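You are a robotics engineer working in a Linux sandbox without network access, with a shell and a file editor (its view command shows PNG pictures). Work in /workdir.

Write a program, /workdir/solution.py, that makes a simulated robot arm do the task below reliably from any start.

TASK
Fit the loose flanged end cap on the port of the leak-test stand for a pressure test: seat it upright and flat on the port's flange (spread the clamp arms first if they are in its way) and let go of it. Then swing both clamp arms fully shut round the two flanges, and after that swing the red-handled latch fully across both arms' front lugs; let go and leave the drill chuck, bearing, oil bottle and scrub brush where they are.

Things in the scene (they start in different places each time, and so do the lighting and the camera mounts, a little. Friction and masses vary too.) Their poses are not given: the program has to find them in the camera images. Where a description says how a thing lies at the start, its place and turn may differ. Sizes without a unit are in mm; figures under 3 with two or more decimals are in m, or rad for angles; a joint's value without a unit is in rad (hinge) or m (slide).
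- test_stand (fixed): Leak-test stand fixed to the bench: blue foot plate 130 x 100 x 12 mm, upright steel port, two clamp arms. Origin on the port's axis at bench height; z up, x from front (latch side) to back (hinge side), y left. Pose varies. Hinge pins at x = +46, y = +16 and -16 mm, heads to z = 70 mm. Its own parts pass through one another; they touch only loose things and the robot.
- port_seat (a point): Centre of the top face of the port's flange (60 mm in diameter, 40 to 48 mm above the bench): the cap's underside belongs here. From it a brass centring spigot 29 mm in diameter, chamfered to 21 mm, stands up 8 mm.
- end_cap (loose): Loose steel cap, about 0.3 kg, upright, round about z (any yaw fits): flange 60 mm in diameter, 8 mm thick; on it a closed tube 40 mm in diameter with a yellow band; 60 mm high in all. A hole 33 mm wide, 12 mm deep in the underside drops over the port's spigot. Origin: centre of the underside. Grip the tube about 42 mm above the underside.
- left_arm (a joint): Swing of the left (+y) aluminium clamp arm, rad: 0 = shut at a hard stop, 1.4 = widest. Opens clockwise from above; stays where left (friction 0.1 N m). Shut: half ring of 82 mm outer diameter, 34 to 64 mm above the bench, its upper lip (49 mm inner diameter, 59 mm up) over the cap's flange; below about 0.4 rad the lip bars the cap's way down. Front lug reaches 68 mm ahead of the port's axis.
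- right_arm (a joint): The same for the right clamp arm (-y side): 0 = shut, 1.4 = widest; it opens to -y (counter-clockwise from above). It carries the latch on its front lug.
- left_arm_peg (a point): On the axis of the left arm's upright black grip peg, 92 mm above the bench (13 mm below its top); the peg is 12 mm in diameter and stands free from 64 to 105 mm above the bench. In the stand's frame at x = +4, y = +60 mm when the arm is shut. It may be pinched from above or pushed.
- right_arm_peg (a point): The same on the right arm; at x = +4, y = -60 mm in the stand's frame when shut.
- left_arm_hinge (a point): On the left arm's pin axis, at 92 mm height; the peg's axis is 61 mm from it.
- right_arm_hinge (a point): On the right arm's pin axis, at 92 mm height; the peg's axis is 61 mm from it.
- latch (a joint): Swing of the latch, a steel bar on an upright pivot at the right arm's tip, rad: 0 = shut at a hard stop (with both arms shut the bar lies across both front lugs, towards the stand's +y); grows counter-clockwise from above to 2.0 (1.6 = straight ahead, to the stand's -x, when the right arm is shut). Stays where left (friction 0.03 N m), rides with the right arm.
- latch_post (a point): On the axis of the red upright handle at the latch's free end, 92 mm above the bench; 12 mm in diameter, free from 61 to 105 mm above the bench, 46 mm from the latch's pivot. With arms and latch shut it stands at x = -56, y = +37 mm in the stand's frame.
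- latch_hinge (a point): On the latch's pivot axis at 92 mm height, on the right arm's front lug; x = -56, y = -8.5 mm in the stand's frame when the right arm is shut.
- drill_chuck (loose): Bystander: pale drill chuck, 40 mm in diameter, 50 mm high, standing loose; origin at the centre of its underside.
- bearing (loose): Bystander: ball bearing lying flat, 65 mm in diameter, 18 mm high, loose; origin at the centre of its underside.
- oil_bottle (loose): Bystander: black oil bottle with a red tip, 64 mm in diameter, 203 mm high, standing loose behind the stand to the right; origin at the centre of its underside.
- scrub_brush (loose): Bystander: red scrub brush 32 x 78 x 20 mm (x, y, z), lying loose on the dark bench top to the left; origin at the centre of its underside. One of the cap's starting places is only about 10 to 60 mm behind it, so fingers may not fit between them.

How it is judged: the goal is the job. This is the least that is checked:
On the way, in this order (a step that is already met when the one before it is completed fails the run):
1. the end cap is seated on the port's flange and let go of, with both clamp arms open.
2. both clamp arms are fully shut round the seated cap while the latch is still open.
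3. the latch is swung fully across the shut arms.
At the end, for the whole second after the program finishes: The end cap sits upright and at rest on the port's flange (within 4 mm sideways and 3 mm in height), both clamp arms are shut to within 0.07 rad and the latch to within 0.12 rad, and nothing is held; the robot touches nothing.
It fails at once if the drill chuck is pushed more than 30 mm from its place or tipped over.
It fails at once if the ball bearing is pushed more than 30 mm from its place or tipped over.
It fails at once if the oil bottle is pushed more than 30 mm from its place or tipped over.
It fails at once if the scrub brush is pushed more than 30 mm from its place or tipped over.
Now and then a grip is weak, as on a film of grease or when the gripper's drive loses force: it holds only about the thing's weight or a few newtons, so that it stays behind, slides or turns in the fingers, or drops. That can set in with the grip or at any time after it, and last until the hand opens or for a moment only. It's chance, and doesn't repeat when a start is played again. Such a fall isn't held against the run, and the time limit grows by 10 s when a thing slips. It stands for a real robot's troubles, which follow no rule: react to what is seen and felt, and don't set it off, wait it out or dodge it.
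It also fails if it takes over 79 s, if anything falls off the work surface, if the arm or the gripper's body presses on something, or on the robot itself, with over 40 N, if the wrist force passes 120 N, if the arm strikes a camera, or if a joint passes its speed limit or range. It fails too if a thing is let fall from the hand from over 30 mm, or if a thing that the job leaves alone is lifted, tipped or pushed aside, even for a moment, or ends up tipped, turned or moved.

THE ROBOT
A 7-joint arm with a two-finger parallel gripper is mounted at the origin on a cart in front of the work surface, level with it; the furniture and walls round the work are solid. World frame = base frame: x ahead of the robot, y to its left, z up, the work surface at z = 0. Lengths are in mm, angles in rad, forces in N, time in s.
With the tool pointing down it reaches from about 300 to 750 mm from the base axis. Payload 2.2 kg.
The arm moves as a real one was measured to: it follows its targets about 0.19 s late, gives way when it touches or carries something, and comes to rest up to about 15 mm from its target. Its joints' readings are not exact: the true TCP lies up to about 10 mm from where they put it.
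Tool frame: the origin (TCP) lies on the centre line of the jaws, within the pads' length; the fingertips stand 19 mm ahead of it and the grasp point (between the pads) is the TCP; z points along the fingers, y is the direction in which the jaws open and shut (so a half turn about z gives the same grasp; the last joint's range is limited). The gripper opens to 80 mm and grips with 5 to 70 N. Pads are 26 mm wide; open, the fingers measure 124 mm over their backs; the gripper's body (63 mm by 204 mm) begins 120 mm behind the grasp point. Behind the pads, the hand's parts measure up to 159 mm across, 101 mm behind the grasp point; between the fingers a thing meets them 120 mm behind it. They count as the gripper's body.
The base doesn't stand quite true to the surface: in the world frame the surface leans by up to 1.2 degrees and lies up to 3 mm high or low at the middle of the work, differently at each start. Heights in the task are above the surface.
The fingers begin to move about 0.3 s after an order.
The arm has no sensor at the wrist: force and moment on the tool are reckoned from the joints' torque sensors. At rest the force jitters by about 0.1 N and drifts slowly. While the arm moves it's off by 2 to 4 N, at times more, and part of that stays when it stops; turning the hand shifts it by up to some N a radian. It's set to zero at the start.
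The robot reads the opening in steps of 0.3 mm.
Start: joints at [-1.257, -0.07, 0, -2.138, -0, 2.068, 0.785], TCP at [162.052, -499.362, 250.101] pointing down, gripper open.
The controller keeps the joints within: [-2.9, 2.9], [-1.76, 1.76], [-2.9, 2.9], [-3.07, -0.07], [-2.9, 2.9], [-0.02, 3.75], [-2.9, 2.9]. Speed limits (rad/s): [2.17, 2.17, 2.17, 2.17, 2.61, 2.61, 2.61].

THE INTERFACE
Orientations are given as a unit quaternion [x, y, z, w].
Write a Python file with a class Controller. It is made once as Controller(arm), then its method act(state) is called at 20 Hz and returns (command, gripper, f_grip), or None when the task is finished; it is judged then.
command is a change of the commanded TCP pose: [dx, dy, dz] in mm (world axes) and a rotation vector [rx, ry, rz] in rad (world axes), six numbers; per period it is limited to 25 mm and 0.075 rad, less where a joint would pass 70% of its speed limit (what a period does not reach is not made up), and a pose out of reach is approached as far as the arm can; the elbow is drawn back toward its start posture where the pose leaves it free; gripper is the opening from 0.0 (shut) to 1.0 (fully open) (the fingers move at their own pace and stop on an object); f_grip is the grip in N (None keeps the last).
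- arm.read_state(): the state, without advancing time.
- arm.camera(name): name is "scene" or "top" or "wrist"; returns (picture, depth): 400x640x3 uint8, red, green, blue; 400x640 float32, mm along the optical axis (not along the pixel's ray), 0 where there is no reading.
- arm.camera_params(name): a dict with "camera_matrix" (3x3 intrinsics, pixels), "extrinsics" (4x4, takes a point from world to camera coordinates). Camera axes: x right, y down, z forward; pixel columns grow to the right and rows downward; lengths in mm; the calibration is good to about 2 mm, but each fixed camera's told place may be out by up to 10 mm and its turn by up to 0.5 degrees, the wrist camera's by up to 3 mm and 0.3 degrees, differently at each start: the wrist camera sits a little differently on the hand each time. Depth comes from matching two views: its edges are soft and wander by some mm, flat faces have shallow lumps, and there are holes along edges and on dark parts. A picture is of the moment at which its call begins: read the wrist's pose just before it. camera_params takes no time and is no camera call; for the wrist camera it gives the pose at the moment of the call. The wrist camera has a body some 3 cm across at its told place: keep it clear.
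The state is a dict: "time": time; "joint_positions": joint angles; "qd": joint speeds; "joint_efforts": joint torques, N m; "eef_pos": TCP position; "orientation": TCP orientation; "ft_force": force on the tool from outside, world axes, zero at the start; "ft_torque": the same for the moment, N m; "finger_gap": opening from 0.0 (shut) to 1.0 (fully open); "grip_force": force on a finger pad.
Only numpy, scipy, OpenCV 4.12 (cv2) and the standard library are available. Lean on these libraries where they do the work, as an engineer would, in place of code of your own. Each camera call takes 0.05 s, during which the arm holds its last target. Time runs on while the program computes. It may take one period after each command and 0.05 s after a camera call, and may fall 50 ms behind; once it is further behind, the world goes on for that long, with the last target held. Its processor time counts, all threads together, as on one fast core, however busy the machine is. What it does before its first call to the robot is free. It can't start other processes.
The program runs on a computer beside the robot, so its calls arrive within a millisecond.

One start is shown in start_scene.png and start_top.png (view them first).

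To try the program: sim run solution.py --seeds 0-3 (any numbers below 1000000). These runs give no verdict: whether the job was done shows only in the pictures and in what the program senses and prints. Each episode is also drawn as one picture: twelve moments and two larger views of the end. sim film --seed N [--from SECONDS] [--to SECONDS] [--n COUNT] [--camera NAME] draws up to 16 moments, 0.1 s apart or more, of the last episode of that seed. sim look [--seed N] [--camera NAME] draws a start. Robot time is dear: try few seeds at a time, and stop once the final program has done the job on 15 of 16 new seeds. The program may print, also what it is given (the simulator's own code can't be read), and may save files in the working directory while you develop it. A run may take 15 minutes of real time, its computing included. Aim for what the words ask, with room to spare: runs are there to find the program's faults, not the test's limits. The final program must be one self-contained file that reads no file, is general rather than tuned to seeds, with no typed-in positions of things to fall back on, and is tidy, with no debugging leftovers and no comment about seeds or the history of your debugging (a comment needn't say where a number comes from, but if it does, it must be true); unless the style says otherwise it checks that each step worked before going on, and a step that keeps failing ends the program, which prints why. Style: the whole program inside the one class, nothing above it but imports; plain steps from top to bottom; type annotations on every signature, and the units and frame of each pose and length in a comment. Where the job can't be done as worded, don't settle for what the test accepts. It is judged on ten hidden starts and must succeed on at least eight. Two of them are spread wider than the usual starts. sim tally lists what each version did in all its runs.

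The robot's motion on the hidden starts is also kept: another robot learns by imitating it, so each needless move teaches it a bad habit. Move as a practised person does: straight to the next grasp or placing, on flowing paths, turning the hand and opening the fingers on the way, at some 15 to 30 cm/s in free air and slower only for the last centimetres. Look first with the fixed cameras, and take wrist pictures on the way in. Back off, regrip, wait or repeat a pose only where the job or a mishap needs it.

View /workdir/start_scene.png

View /workdir/start_top.png

```bash
cd /workdir; ls -la; sim --help; sim run --help; sim look --help; sim film --help; nproc; python3 -c "import numpy, scipy, cv2; print(numpy.__version__, scipy.__version__, cv2.__version__)"; python3 -c "import matplotlib"
```

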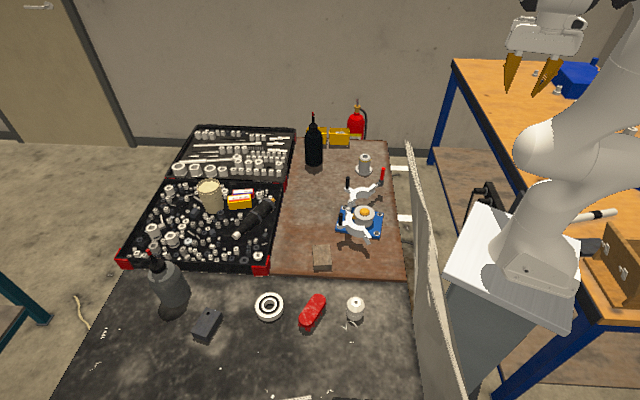

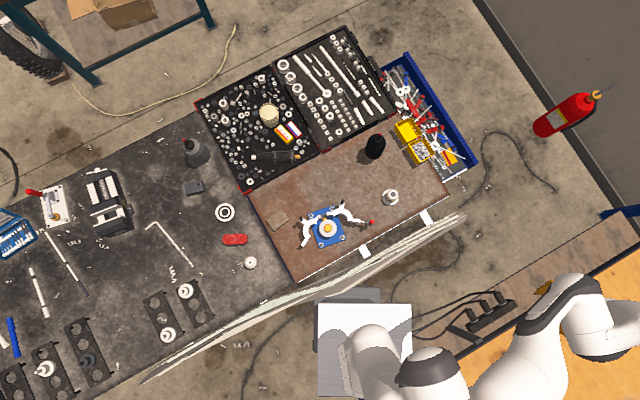

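```text
total 892
drwxr-xr-x  3 agent agent   4096 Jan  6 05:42 .
drwxr-xr-x 23 root  root    4096 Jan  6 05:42 ..
drwxr-xr-x  2 agent agent   4096 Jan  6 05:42 pics
-rw-r--r--  1 agent agent 430920 Jan  1  1970 start_scene.png
-rw-r--r--  1 agent agent 466832 Jan  1  1970 start_top.png
usage: sim [-h] {run,look,film,tally} ...

positional arguments:
  {run,look,film,tally}

options:
  -h, --help            show this help message and exit
usage: sim run [-h] [--seeds SEEDS] [--film] program

positional arguments:
  program

options:
  -h, --help     show this help message and exit
  --seeds SEEDS
  --film
usage: sim look [-h] [--seed SEED] [--camera CAMERA]

options:
  -h, --help       show this help message and exit
  --seed SEED
  --camera CAMERA
usage: sim film [-h] [--seed SEED] [--from START] [--to STOP] [--n N]
                [--camera CAMERA]

options:
  -h, --help       show this help message and exit
  --seed SEED
  --from START
  --to STOP
  --n N
  --camera CAMERA
4
2.3.5 1.16.1 4.12.0
Traceback (most recent call last):
  File "<string>", line 1, in <module>
    import matplotlib
ModuleNotFoundError: No module named 'matplotlib'
```

```bash
cd /workdir; mkdir -p dev data; cat > dev/cap.py <<'E'
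import numpy as np, pickle, time, os
class Controller:
    def __init__(s, arm):
        s.arm=arm
    def act(s, st):
        d={'st':st}
        for n in ('scene','top','wrist'):
            d[n]=(s.arm.camera(n), s.arm.camera_params(n))
        k=len([f for f in os.listdir('data') if f.startswith('start')])
        pickle.dump(d,open('data/start%d.pkl'%k,'wb'))
        print(k)
        if k==0:
            print(st)
            for n in ('scene','top','wrist'): print(n,d[n][1])
        return None
E
sim run dev/cap.py --seeds 0-7; ls data pics
```

```text
seed 0: ran (1.45 s)
  peaks (forces smoothed over 0.04 s; joint_speed as a share of its limit): {'wrist_N': 0.04, 'joint_speed': 0.0}
  printed:
    3
seed 1: ran (1.45 s)
  peaks (forces smoothed over 0.04 s; joint_speed as a share of its limit): {'wrist_N': 0.04, 'joint_speed': 0.0}
  printed:
    2
seed 2: ran (1.45 s)
  peaks (forces smoothed over 0.04 s; joint_speed as a share of its limit): {'wrist_N': 0.06, 'joint_speed': 0.0}
  printed:
    0
    {'time': 0.0, 'joint_positions': array([-1.25699749e+00, -6.82757186e-02,  1.97190130e-05, -2.13797617e+00,
           -2.11419189e-06,  2.06775194e+00,  7.85000776e-01]), 'qd': array([ 4.70743674e-04, -4.35722264e-04,  4.62541578e-04, -1.49051196e-03,
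            8.41427458e-05,  2.38918754e-04,  2.77309807e-04]), 'joint_efforts': array([ -0.22272776, -27.74594433,  -0.29411192,  22.87461758,
             0.56470617,   2.45070342,   0.06991609]), 'eef_pos': array([ 162.0151467 , -499.21194813,  249.13508156]), 'orientation': array([ 8.08916521e-01, -5.87922711e-01, -7.89036853e-04, -5.71494131e-04]), 'ft_force': array([0., 0., 0.]), 'ft_torque': array([ 0.00123131,  0.00642381, -0.00349865]), 'grip_force': 0.0, 'finger_gap': 1.0012422360248447}
    scene {'camera_matrix': array([[334.29326526,   0.        , 325.21098475],
           [  0.        , 334.29326526, 198.2605404 ],
           [  0.        ,   0.        ,   1.        ]]), 'extrinsics': array([[-8.60427464e-01, -5.09472275e-01, -1.01281537e-02,
             4.92703489e+02],
           [-3.52600471e-01,  6.09606831e-01, -7.09966492e-01,
             1.27965539e+02],
           [ 3.67882436e-01, -6.07303477e-01, -7.04162624e-01,
             9.30286452e+02],
           [ 0.00000000e+00,  0.00000000e+00,  0.00000000e+00,
             1.00000000e+00]])}
    top {'camera_matrix': array([[407.81310853,   0.        , 321.99210895],
           [  0.        , 407.81310853, 199.30885843],
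           [  0.        ,   0.        ,   1.        ]]), 'extrinsics': array([[-2.97511613e-02, -9.99315268e-01, -2.19969085e-02,
             1.79766499e+02],
           [-9.88522656e-01,  3.26765376e-02, -1.47496450e-01,
             4.92718741e+02],
           [ 1.48114237e-01,  1.73562517e-02, -9.88817947e-01,
             1.40282618e+03],
           [ 0.00000000e+00,  0.00000000e+00,  0.00000000e+00,
             1.00000000e+00]])}
    wrist {'camera_matrix': array([[428.84438349,   0.        , 325.06140262],
           [  0.        , 428.84438349, 197.03585873],
           [  0.        ,   0.        ,   1.        ]]), 'extrinsics': array([[-9.51103719e-01, -3.08871610e-01,  2.08305069e-04,
            -2.44176938e+01],
           [-2.96572062e-01,  9.13417910e-01,  2.78770036e-01,
             4.67521384e+02],
           [-8.62944194e-02,  2.65077440e-01, -9.60357862e-01,
             5.67150330e+02],
           [ 0.00000000e+00,  0.00000000e+00,  0.00000000e+00,
             1.00000000e+00]])}
seed 3: ran (1.45 s)
  peaks (forces smoothed over 0.04 s; joint_speed as a share of its limit): {'wrist_N': 0.04, 'joint_speed': 0.0}
  printed:
    1
seed 4: ran (1.45 s)
  peaks (forces smoothed over 0.04 s; joint_speed as a share of its limit): {'wrist_N': 0.06, 'joint_speed': 0.0}
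  printed:
    6
seed 5: ran (1.45 s)
  peaks (forces smoothed over 0.04 s; joint_speed as a share of its limit): {'wrist_N': 0.04, 'joint_speed': 0.0}
  printed:
    4
seed 6: ran (1.45 s)
  peaks (forces smoothed over 0.04 s; joint_speed as a share of its limit): {'wrist_N': 0.08, 'joint_speed': 0.0}
  printed:
    5
seed 7: ran (1.45 s)
  peaks (forces smoothed over 0.04 s; joint_speed as a share of its limit): {'wrist_N': 0.05, 'joint_speed': 0.0}
  printed:
    7
8 run
data:
start0.pkl
start1.pkl
start2.pkl
start3.pkl
start4.pkl
start5.pkl
start6.pkl
start7.pkl

pics:
```

```bash
cd /workdir; cd data; for p in 3:0 2:1 0:2 1:3 6:4 4:5 5:6 7:7; do mv start${p%:*}.pkl s${p#*:}.pkl; done; cd ..
cat > dev/util.py <<'E'
import numpy as np, cv2, pickle
def cloud(dep,par):
    K=par['camera_matrix'];T=np.linalg.inv(par['extrinsics'])
    v,u=np.mgrid[:400,:640]
    P=np.stack([(u-K[0,2])/K[0,0]*dep,(v-K[1,2])/K[1,1]*dep,dep],-1)
    return P@T[:3,:3].T+T[:3,3]
E
cat > dev/v1.py <<'E'
from util import *
T=[];S=[]
for i in range(8):
    d=pickle.load(open(f'data/s{i}.pkl','rb'))
    (im,dep),p=d['top']; T.append(cv2.resize(im[120:310,200:440,::-1],None,fx=2,fy=2,interpolation=cv2.INTER_CUBIC))
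    (im,dep),p=d['scene']; S.append(cv2.resize(im[140:350,230:450,::-1],None,fx=2,fy=2,interpolation=cv2.INTER_CUBIC))
    print(np.linalg.inv(d['top'][1]['extrinsics'])[:3,3],np.linalg.inv(d['scene'][1]['extrinsics'])[:3,3])
cv2.imwrite('pics/t.png',np.vstack([np.hstack(T[:4]),np.hstack(T[4:])]))
cv2.imwrite('pics/s.png',np.vstack([np.hstack(S[:4]),np.hstack(S[4:])]))
d=pickle.load(open(f'data/s0.pkl','rb'))
out=[]
for n in ('scene','top','wrist'):
    (im,dep),p=d[n]; P=cloud(dep,p)
    h=cv2.applyColorMap(np.clip((P[...,2]+30)/230*255,0,255).astype(np.uint8),cv2.COLORMAP_TURBO); h[dep==0]=0
    out.append(np.hstack([im[...,::-1],h]))
cv2.imwrite('pics/h.png',np.vstack(out))
E
python3 dev/v1.py
```

View /workdir/pics/t.png

View /workdir/pics/s.png

View /workdir/pics/h.png

```text
[ 305.67882157  162.07989485 1442.40920263] [135.66027302 737.12387371 749.34811288]
[ 323.74390309  170.52474382 1434.76891335] [165.57763701 765.79337667 743.6495589 ]
[ 284.63337073  139.19526068 1463.76828089] [126.82027741 737.97629775 750.91436983]
[ 275.66046449  150.95566438 1452.86832821] [125.50233847 756.63692453 743.1686709 ]
[ 319.80379444  171.62239574 1431.83848666] [155.39206936 773.23600637 768.99437576]
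[ 279.23678362  140.99220922 1457.0401435 ] [144.48643101 762.82459845 749.40923434]
[ 305.58131769  143.22197949 1466.88607193] [165.05281323 773.99191127 774.15534565]
[ 286.92465575  152.55038143 1429.25146024] [113.47850907 743.40442631 741.96280495]
```

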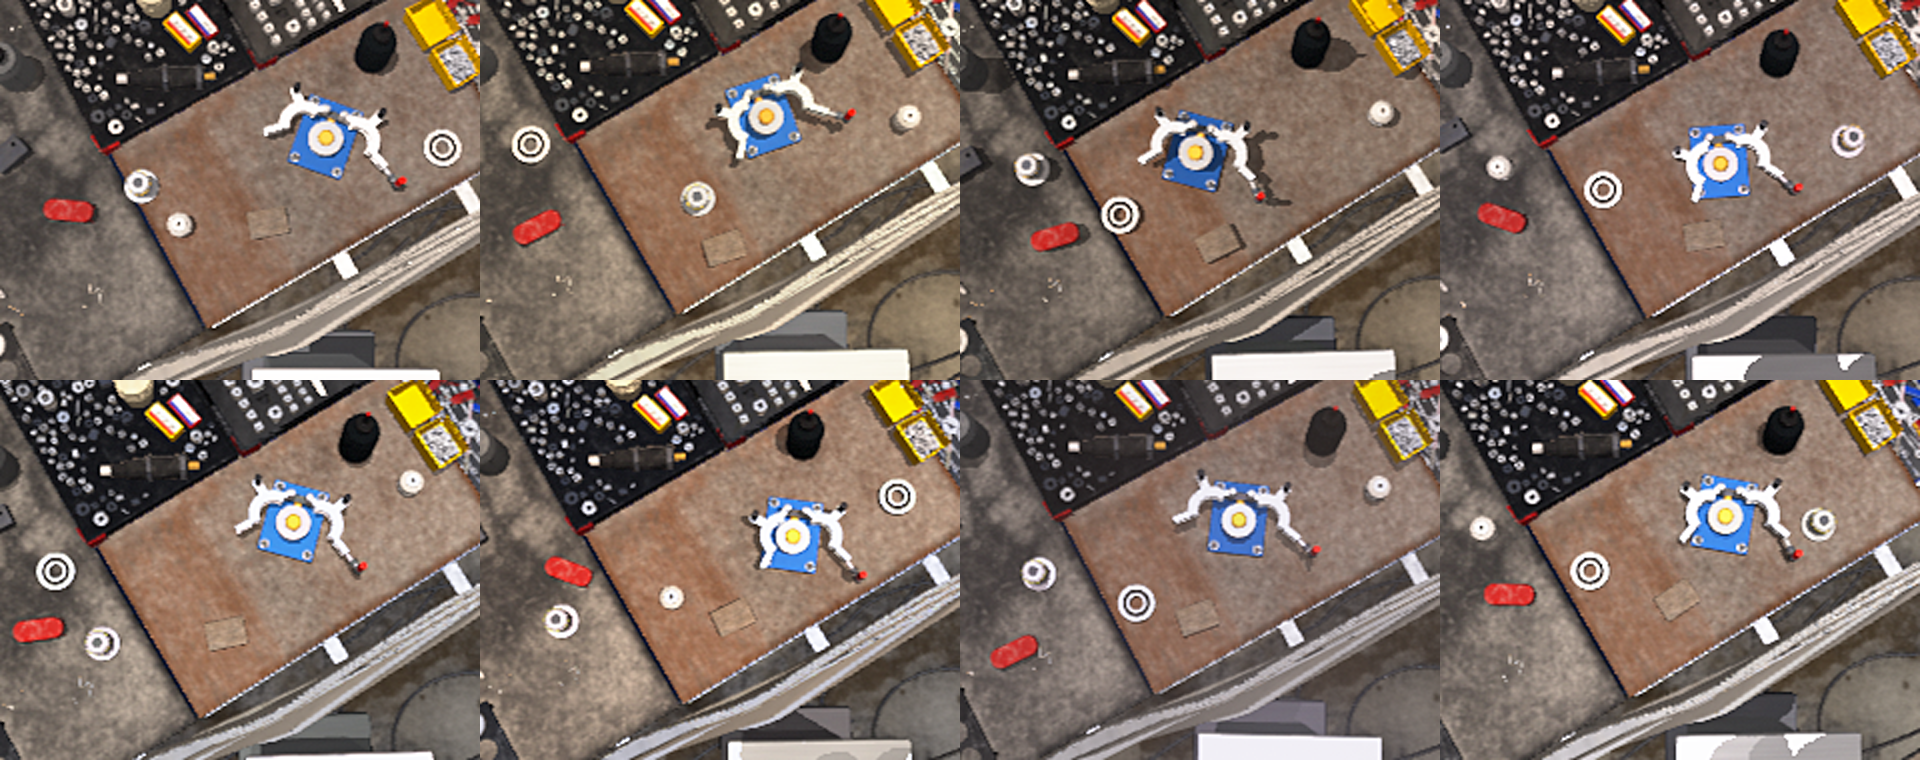

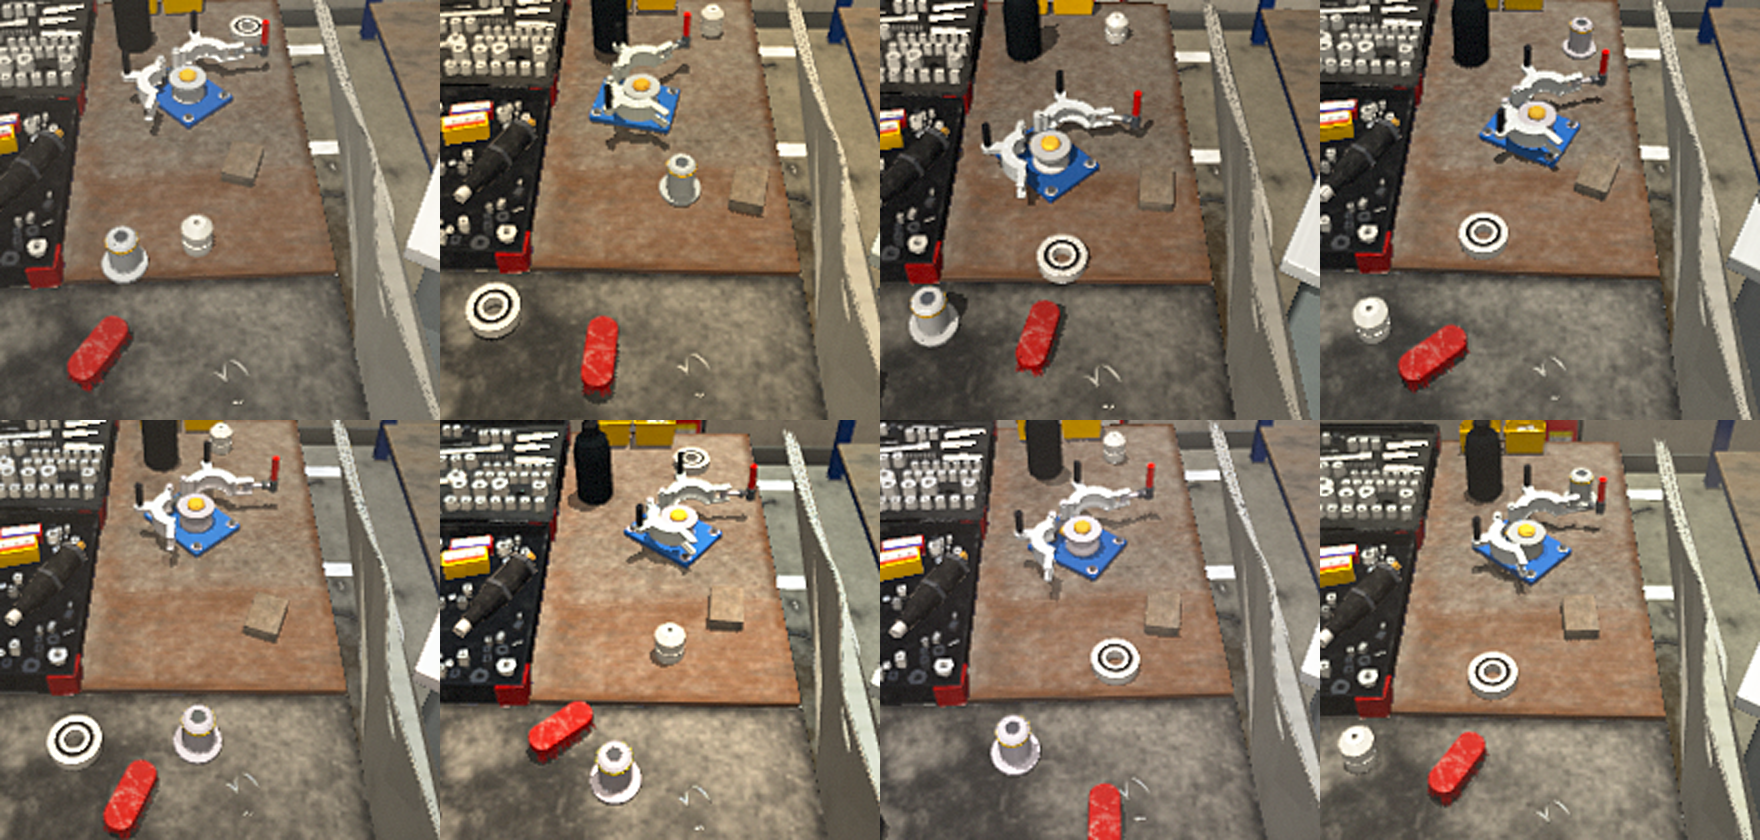

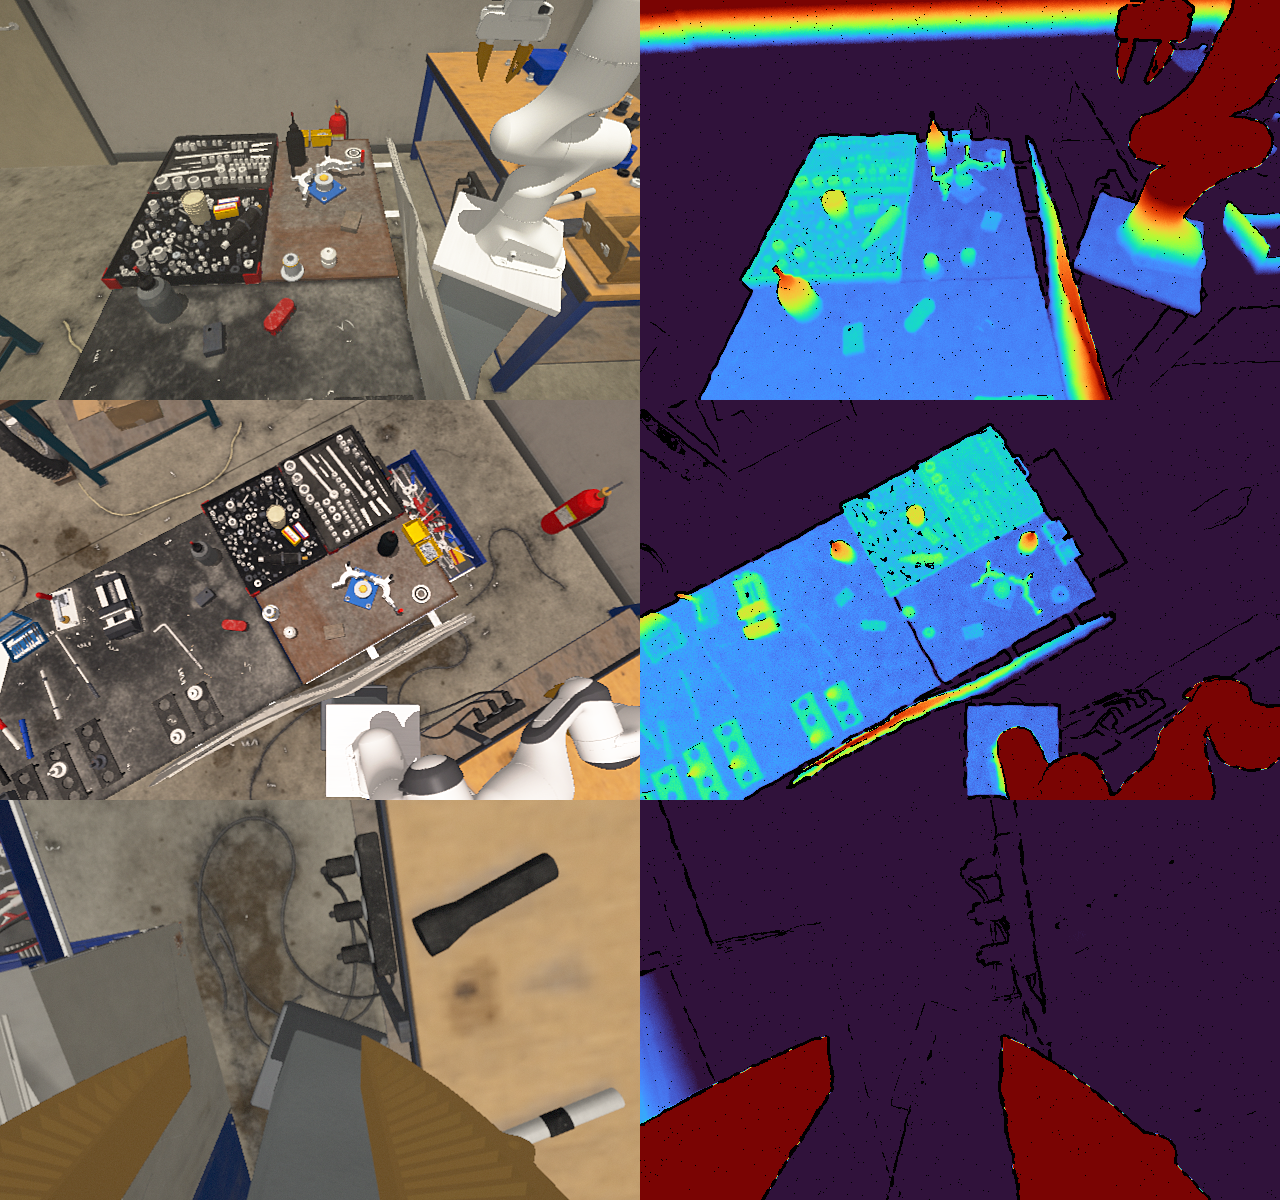

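```bash
cd /workdir; cat > dev/v2.py <<'E'
from util import *
from scipy.spatial.transform import Rotation as R
def ortho(d,names,res=2.,x0=-100,x1=900,y0=-600,y1=700):
    H=np.full((int((x1-x0)/res),int((y1-y0)/res)),-200.);C=np.zeros(H.shape+(3,),np.uint8)
    for n in names:
        (im,dep),p=d[n]; P=cloud(dep,p)[dep>0]; c=im[dep>0]
        o=np.argsort(P[:,2]);P=P[o];c=c[o]
        for a in (0,1):
          for b in (0,1):
            i=((x1-P[:,0])/res).astype(int)+a;j=((y1-P[:,1])/res).astype(int)+b
            k=(i>=0)&(j>=0)&(i<H.shape[0])&(j<H.shape[1])
            k[k]&=P[k,2]>H[i[k],j[k]]
            H[i[k],j[k]]=P[k,2];C[i[k],j[k]]=c[k]
    h=cv2.applyColorMap(np.clip((H+30)/280*255,0,255).astype(np.uint8),cv2.COLORMAP_TURBO)
    C=C[...,::-1].copy()
    for I in (h,C):
        for x in range(x0,x1,100):
            cv2.line(I,(0,int((x1-x)/res)),(I.shape[1],int((x1-x)/res)),(255,255,255),1) if I is h else 0
            cv2.putText(I,str(x),(0,int((x1-x)/res)),0,.4,(0,255,0))
        for y in range(y0,y1,100):
            cv2.line(I,(int((y1-y)/res),0),(int((y1-y)/res),I.shape[0]),(255,255,255),1) if I is h else 0
            cv2.putText(I,str(y),(int((y1-y)/res),10),0,.4,(0,255,0))
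    return H,np.hstack([C,h])
d=pickle.load(open(f'data/s0.pkl','rb'))
H,I=ortho(d,['top']);H2,I2=ortho(d,['scene'])
cv2.imwrite('pics/o.png',np.vstack([I,I2]))
for y in range(-300,600,50):
    j=int((700-y)/2); col=np.maximum(H,H2)[:,j].copy(); xs=900-np.arange(len(col))*2
    m=(xs<400)&(xs>(130 if abs(y)<200 else -100))&(col<400); k=np.argmax(np.where(m,col,-999)); print(y,xs[k],round(col[k]))
for i in range(8):
    d=pickle.load(open(f'data/s{i}.pkl','rb'));st=d['st']
    T=np.eye(4);T[:3,:3]=R.from_quat(st['orientation']).as_matrix();T[:3,3]=st['eef_pos']
    if i<3: print(np.round(np.linalg.inv(T)@np.linalg.inv(d['wrist'][1]['extrinsics']),3))
    (im,dep),p=d['wrist'];P=(cloud(dep,p)-T[:3,3])@T[:3,:3]
    m=(dep>0)&(dep<260); Q=P[m]
    for sgn in (1,-1):
        q=Q[Q[:,1]*sgn>0]
        print(i,sgn,[ (z,np.round(np.percentile(q[abs(q[:,2]-z)<2][:,:2],[2,98],axis=0).T.ravel(),1).tolist()) for z in (15,0,-20,-40) if (abs(q[:,2]-z)<2).sum()>5], np.percentile(q[:,2],99.8).round(1))
print(T)
E
python3 dev/v2.py
```

View /workdir/pics/o.png

```text
-300 86 -126
-250 396 8
-200 -82 312
-150 376 42
-100 352 55
-50 324 69
0 296 81
50 266 92
100 230 99
150 220 115
200 202 126
250 188 144
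300 156 155
350 142 165
400 102 176
450 76 190
500 48 200
550 36 209
[[   0.      -0.961   -0.277   81.934]
 [   1.       0.       0.      24.219]
 [  -0.      -0.277    0.961 -165.364]
 [   0.       0.       0.       1.   ]]
0 1 [(15, [-22.6, 10.5, 41.4, 57.4]), (0, [-17.9, 10.7, 40.6, 81.3]), (-20, [-12.5, 10.9, 40.9, 65.7]), (-40, [-10.0, 11.0, 40.9, 74.1])] 37.9
0 -1 [(15, [-30.9, 10.2, -64.5, -38.8]), (0, [-20.4, 10.6, -54.1, -38.7]), (-20, [-14.1, 10.5, -62.6, -38.6]), (-40, [-13.3, 10.9, -67.5, -38.5])] 40.1
[[   0.      -0.961   -0.277   81.934]
 [   1.       0.       0.      24.216]
 [  -0.      -0.277    0.961 -165.367]
 [   0.       0.       0.       1.   ]]
1 1 [(15, [-19.5, 11.1, 38.4, 59.9]), (0, [-26.5, 11.3, 37.8, 69.3]), (-20, [-6.8, 11.4, 37.8, 62.4]), (-40, [-9.6, 11.6, 37.9, 66.1])] 30.1
1 -1 [(15, [-21.8, 10.8, -61.0, -41.4]), (0, [-12.8, 11.0, -58.4, -41.3]), (-20, [-13.1, 11.1, -64.5, -41.3]), (-40, [-13.1, 11.2, -69.6, -41.3])] 29.2
[[   0.      -0.961   -0.277   81.931]
 [   1.       0.       0.      24.217]
 [  -0.      -0.277    0.961 -165.366]
 [   0.       0.       0.       1.   ]]
2 1 [(15, [-29.1, 9.9, 40.9, 62.8]), (0, [-19.6, 9.9, 40.5, 62.4]), (-20, [-9.7, 10.0, 40.4, 63.7]), (-40, [-10.0, 10.1, 40.6, 70.0])] 25.7
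2 -1 [(15, [-19.6, 9.5, -55.6, -39.4]), (0, [-18.5, 10.1, -56.8, -39.1]), (-20, [-14.4, 9.8, -64.5, -39.2]), (-40, [-13.8, 10.3, -69.4, -39.3])] 32.8
3 1 [(15, [-34.9, 12.6, 40.3, 77.9]), (0, [-21.9, 12.4, 39.8, 65.9]), (-20, [-10.7, 12.8, 40.1, 65.2]), (-40, [-9.0, 12.8, 40.3, 69.5])] 38.8
3 -1 [(15, [-20.6, 12.1, -75.1, -39.5]), (0, [-17.3, 12.4, -53.7, -39.3]), (-20, [-13.2, 12.4, -62.8, -39.5]), (-40, [-11.5, 12.6, -67.4, -39.3])] 33.0
4 1 [(15, [-23.8, 12.3, 40.3, 51.5]), (0, [-9.4, 12.7, 39.7, 56.6]), (-20, [-14.3, 12.8, 39.9, 82.7]), (-40, [-9.0, 13.1, 40.3, 72.2])] 32.8
4 -1 [(15, [-19.7, 11.9, -70.7, -39.6]), (0, [-13.9, 12.3, -61.3, -39.3]), (-20, [-12.1, 12.7, -65.8, -39.6]), (-40, [-11.5, 12.8, -68.8, -39.6])] 35.2
5 1 [(15, [-18.4, 14.3, 41.1, 67.3]), (0, [-11.5, 14.4, 40.8, 72.3]), (-20, [-6.3, 14.1, 40.7, 70.1]), (-40, [-6.9, 14.6, 40.8, 71.9])] 46.7
5 -1 [(15, [-13.7, 14.3, -62.7, -38.6]), (0, [-12.7, 14.3, -59.2, -38.5]), (-20, [-11.1, 14.5, -64.0, -38.8]), (-40, [-9.9, 14.8, -68.0, -38.7])] 40.0
6 1 [(15, [-39.8, 11.3, 41.3, 64.8]), (0, [-16.0, 12.1, 40.9, 60.7]), (-20, [-11.6, 12.6, 41.0, 64.4]), (-40, [-10.6, 12.9, 40.9, 68.7])] 36.2
6 -1 [(15, [-40.3, 11.9, -80.3, -39.0]), (0, [-18.2, 12.1, -68.9, -38.4]), (-20, [-14.6, 12.1, -67.4, -38.5]), (-40, [-11.5, 12.5, -66.4, -38.2])] 41.1
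7 1 [(15, [-15.6, 11.5, 39.2, 69.9]), (0, [-9.8, 12.0, 38.8, 59.1]), (-20, [-15.4, 12.3, 39.2, 66.8]), (-40, [-9.1, 12.6, 39.2, 71.0])] 25.8
7 -1 [(15, [-22.4, 11.7, -90.5, -40.2]), (0, [-16.3, 11.7, -57.6, -40.3]), (-20, [-13.0, 11.9, -63.4, -40.2]), (-40, [-12.4, 12.1, -69.3, -40.3])] 40.8
[[ 3.08695205e-01 -9.51160818e-01 -6.06645382e-04  1.62015954e+02]
 [-9.51158990e-01 -3.08695801e-01  1.86496431e-03 -4.99207382e+02]
 [-1.96114986e-03  1.31066848e-06 -9.99998077e-01  2.49131607e+02]
 [ 0.00000000e+00  0.00000000e+00  0.00000000e+00  1.00000000e+00]]
```

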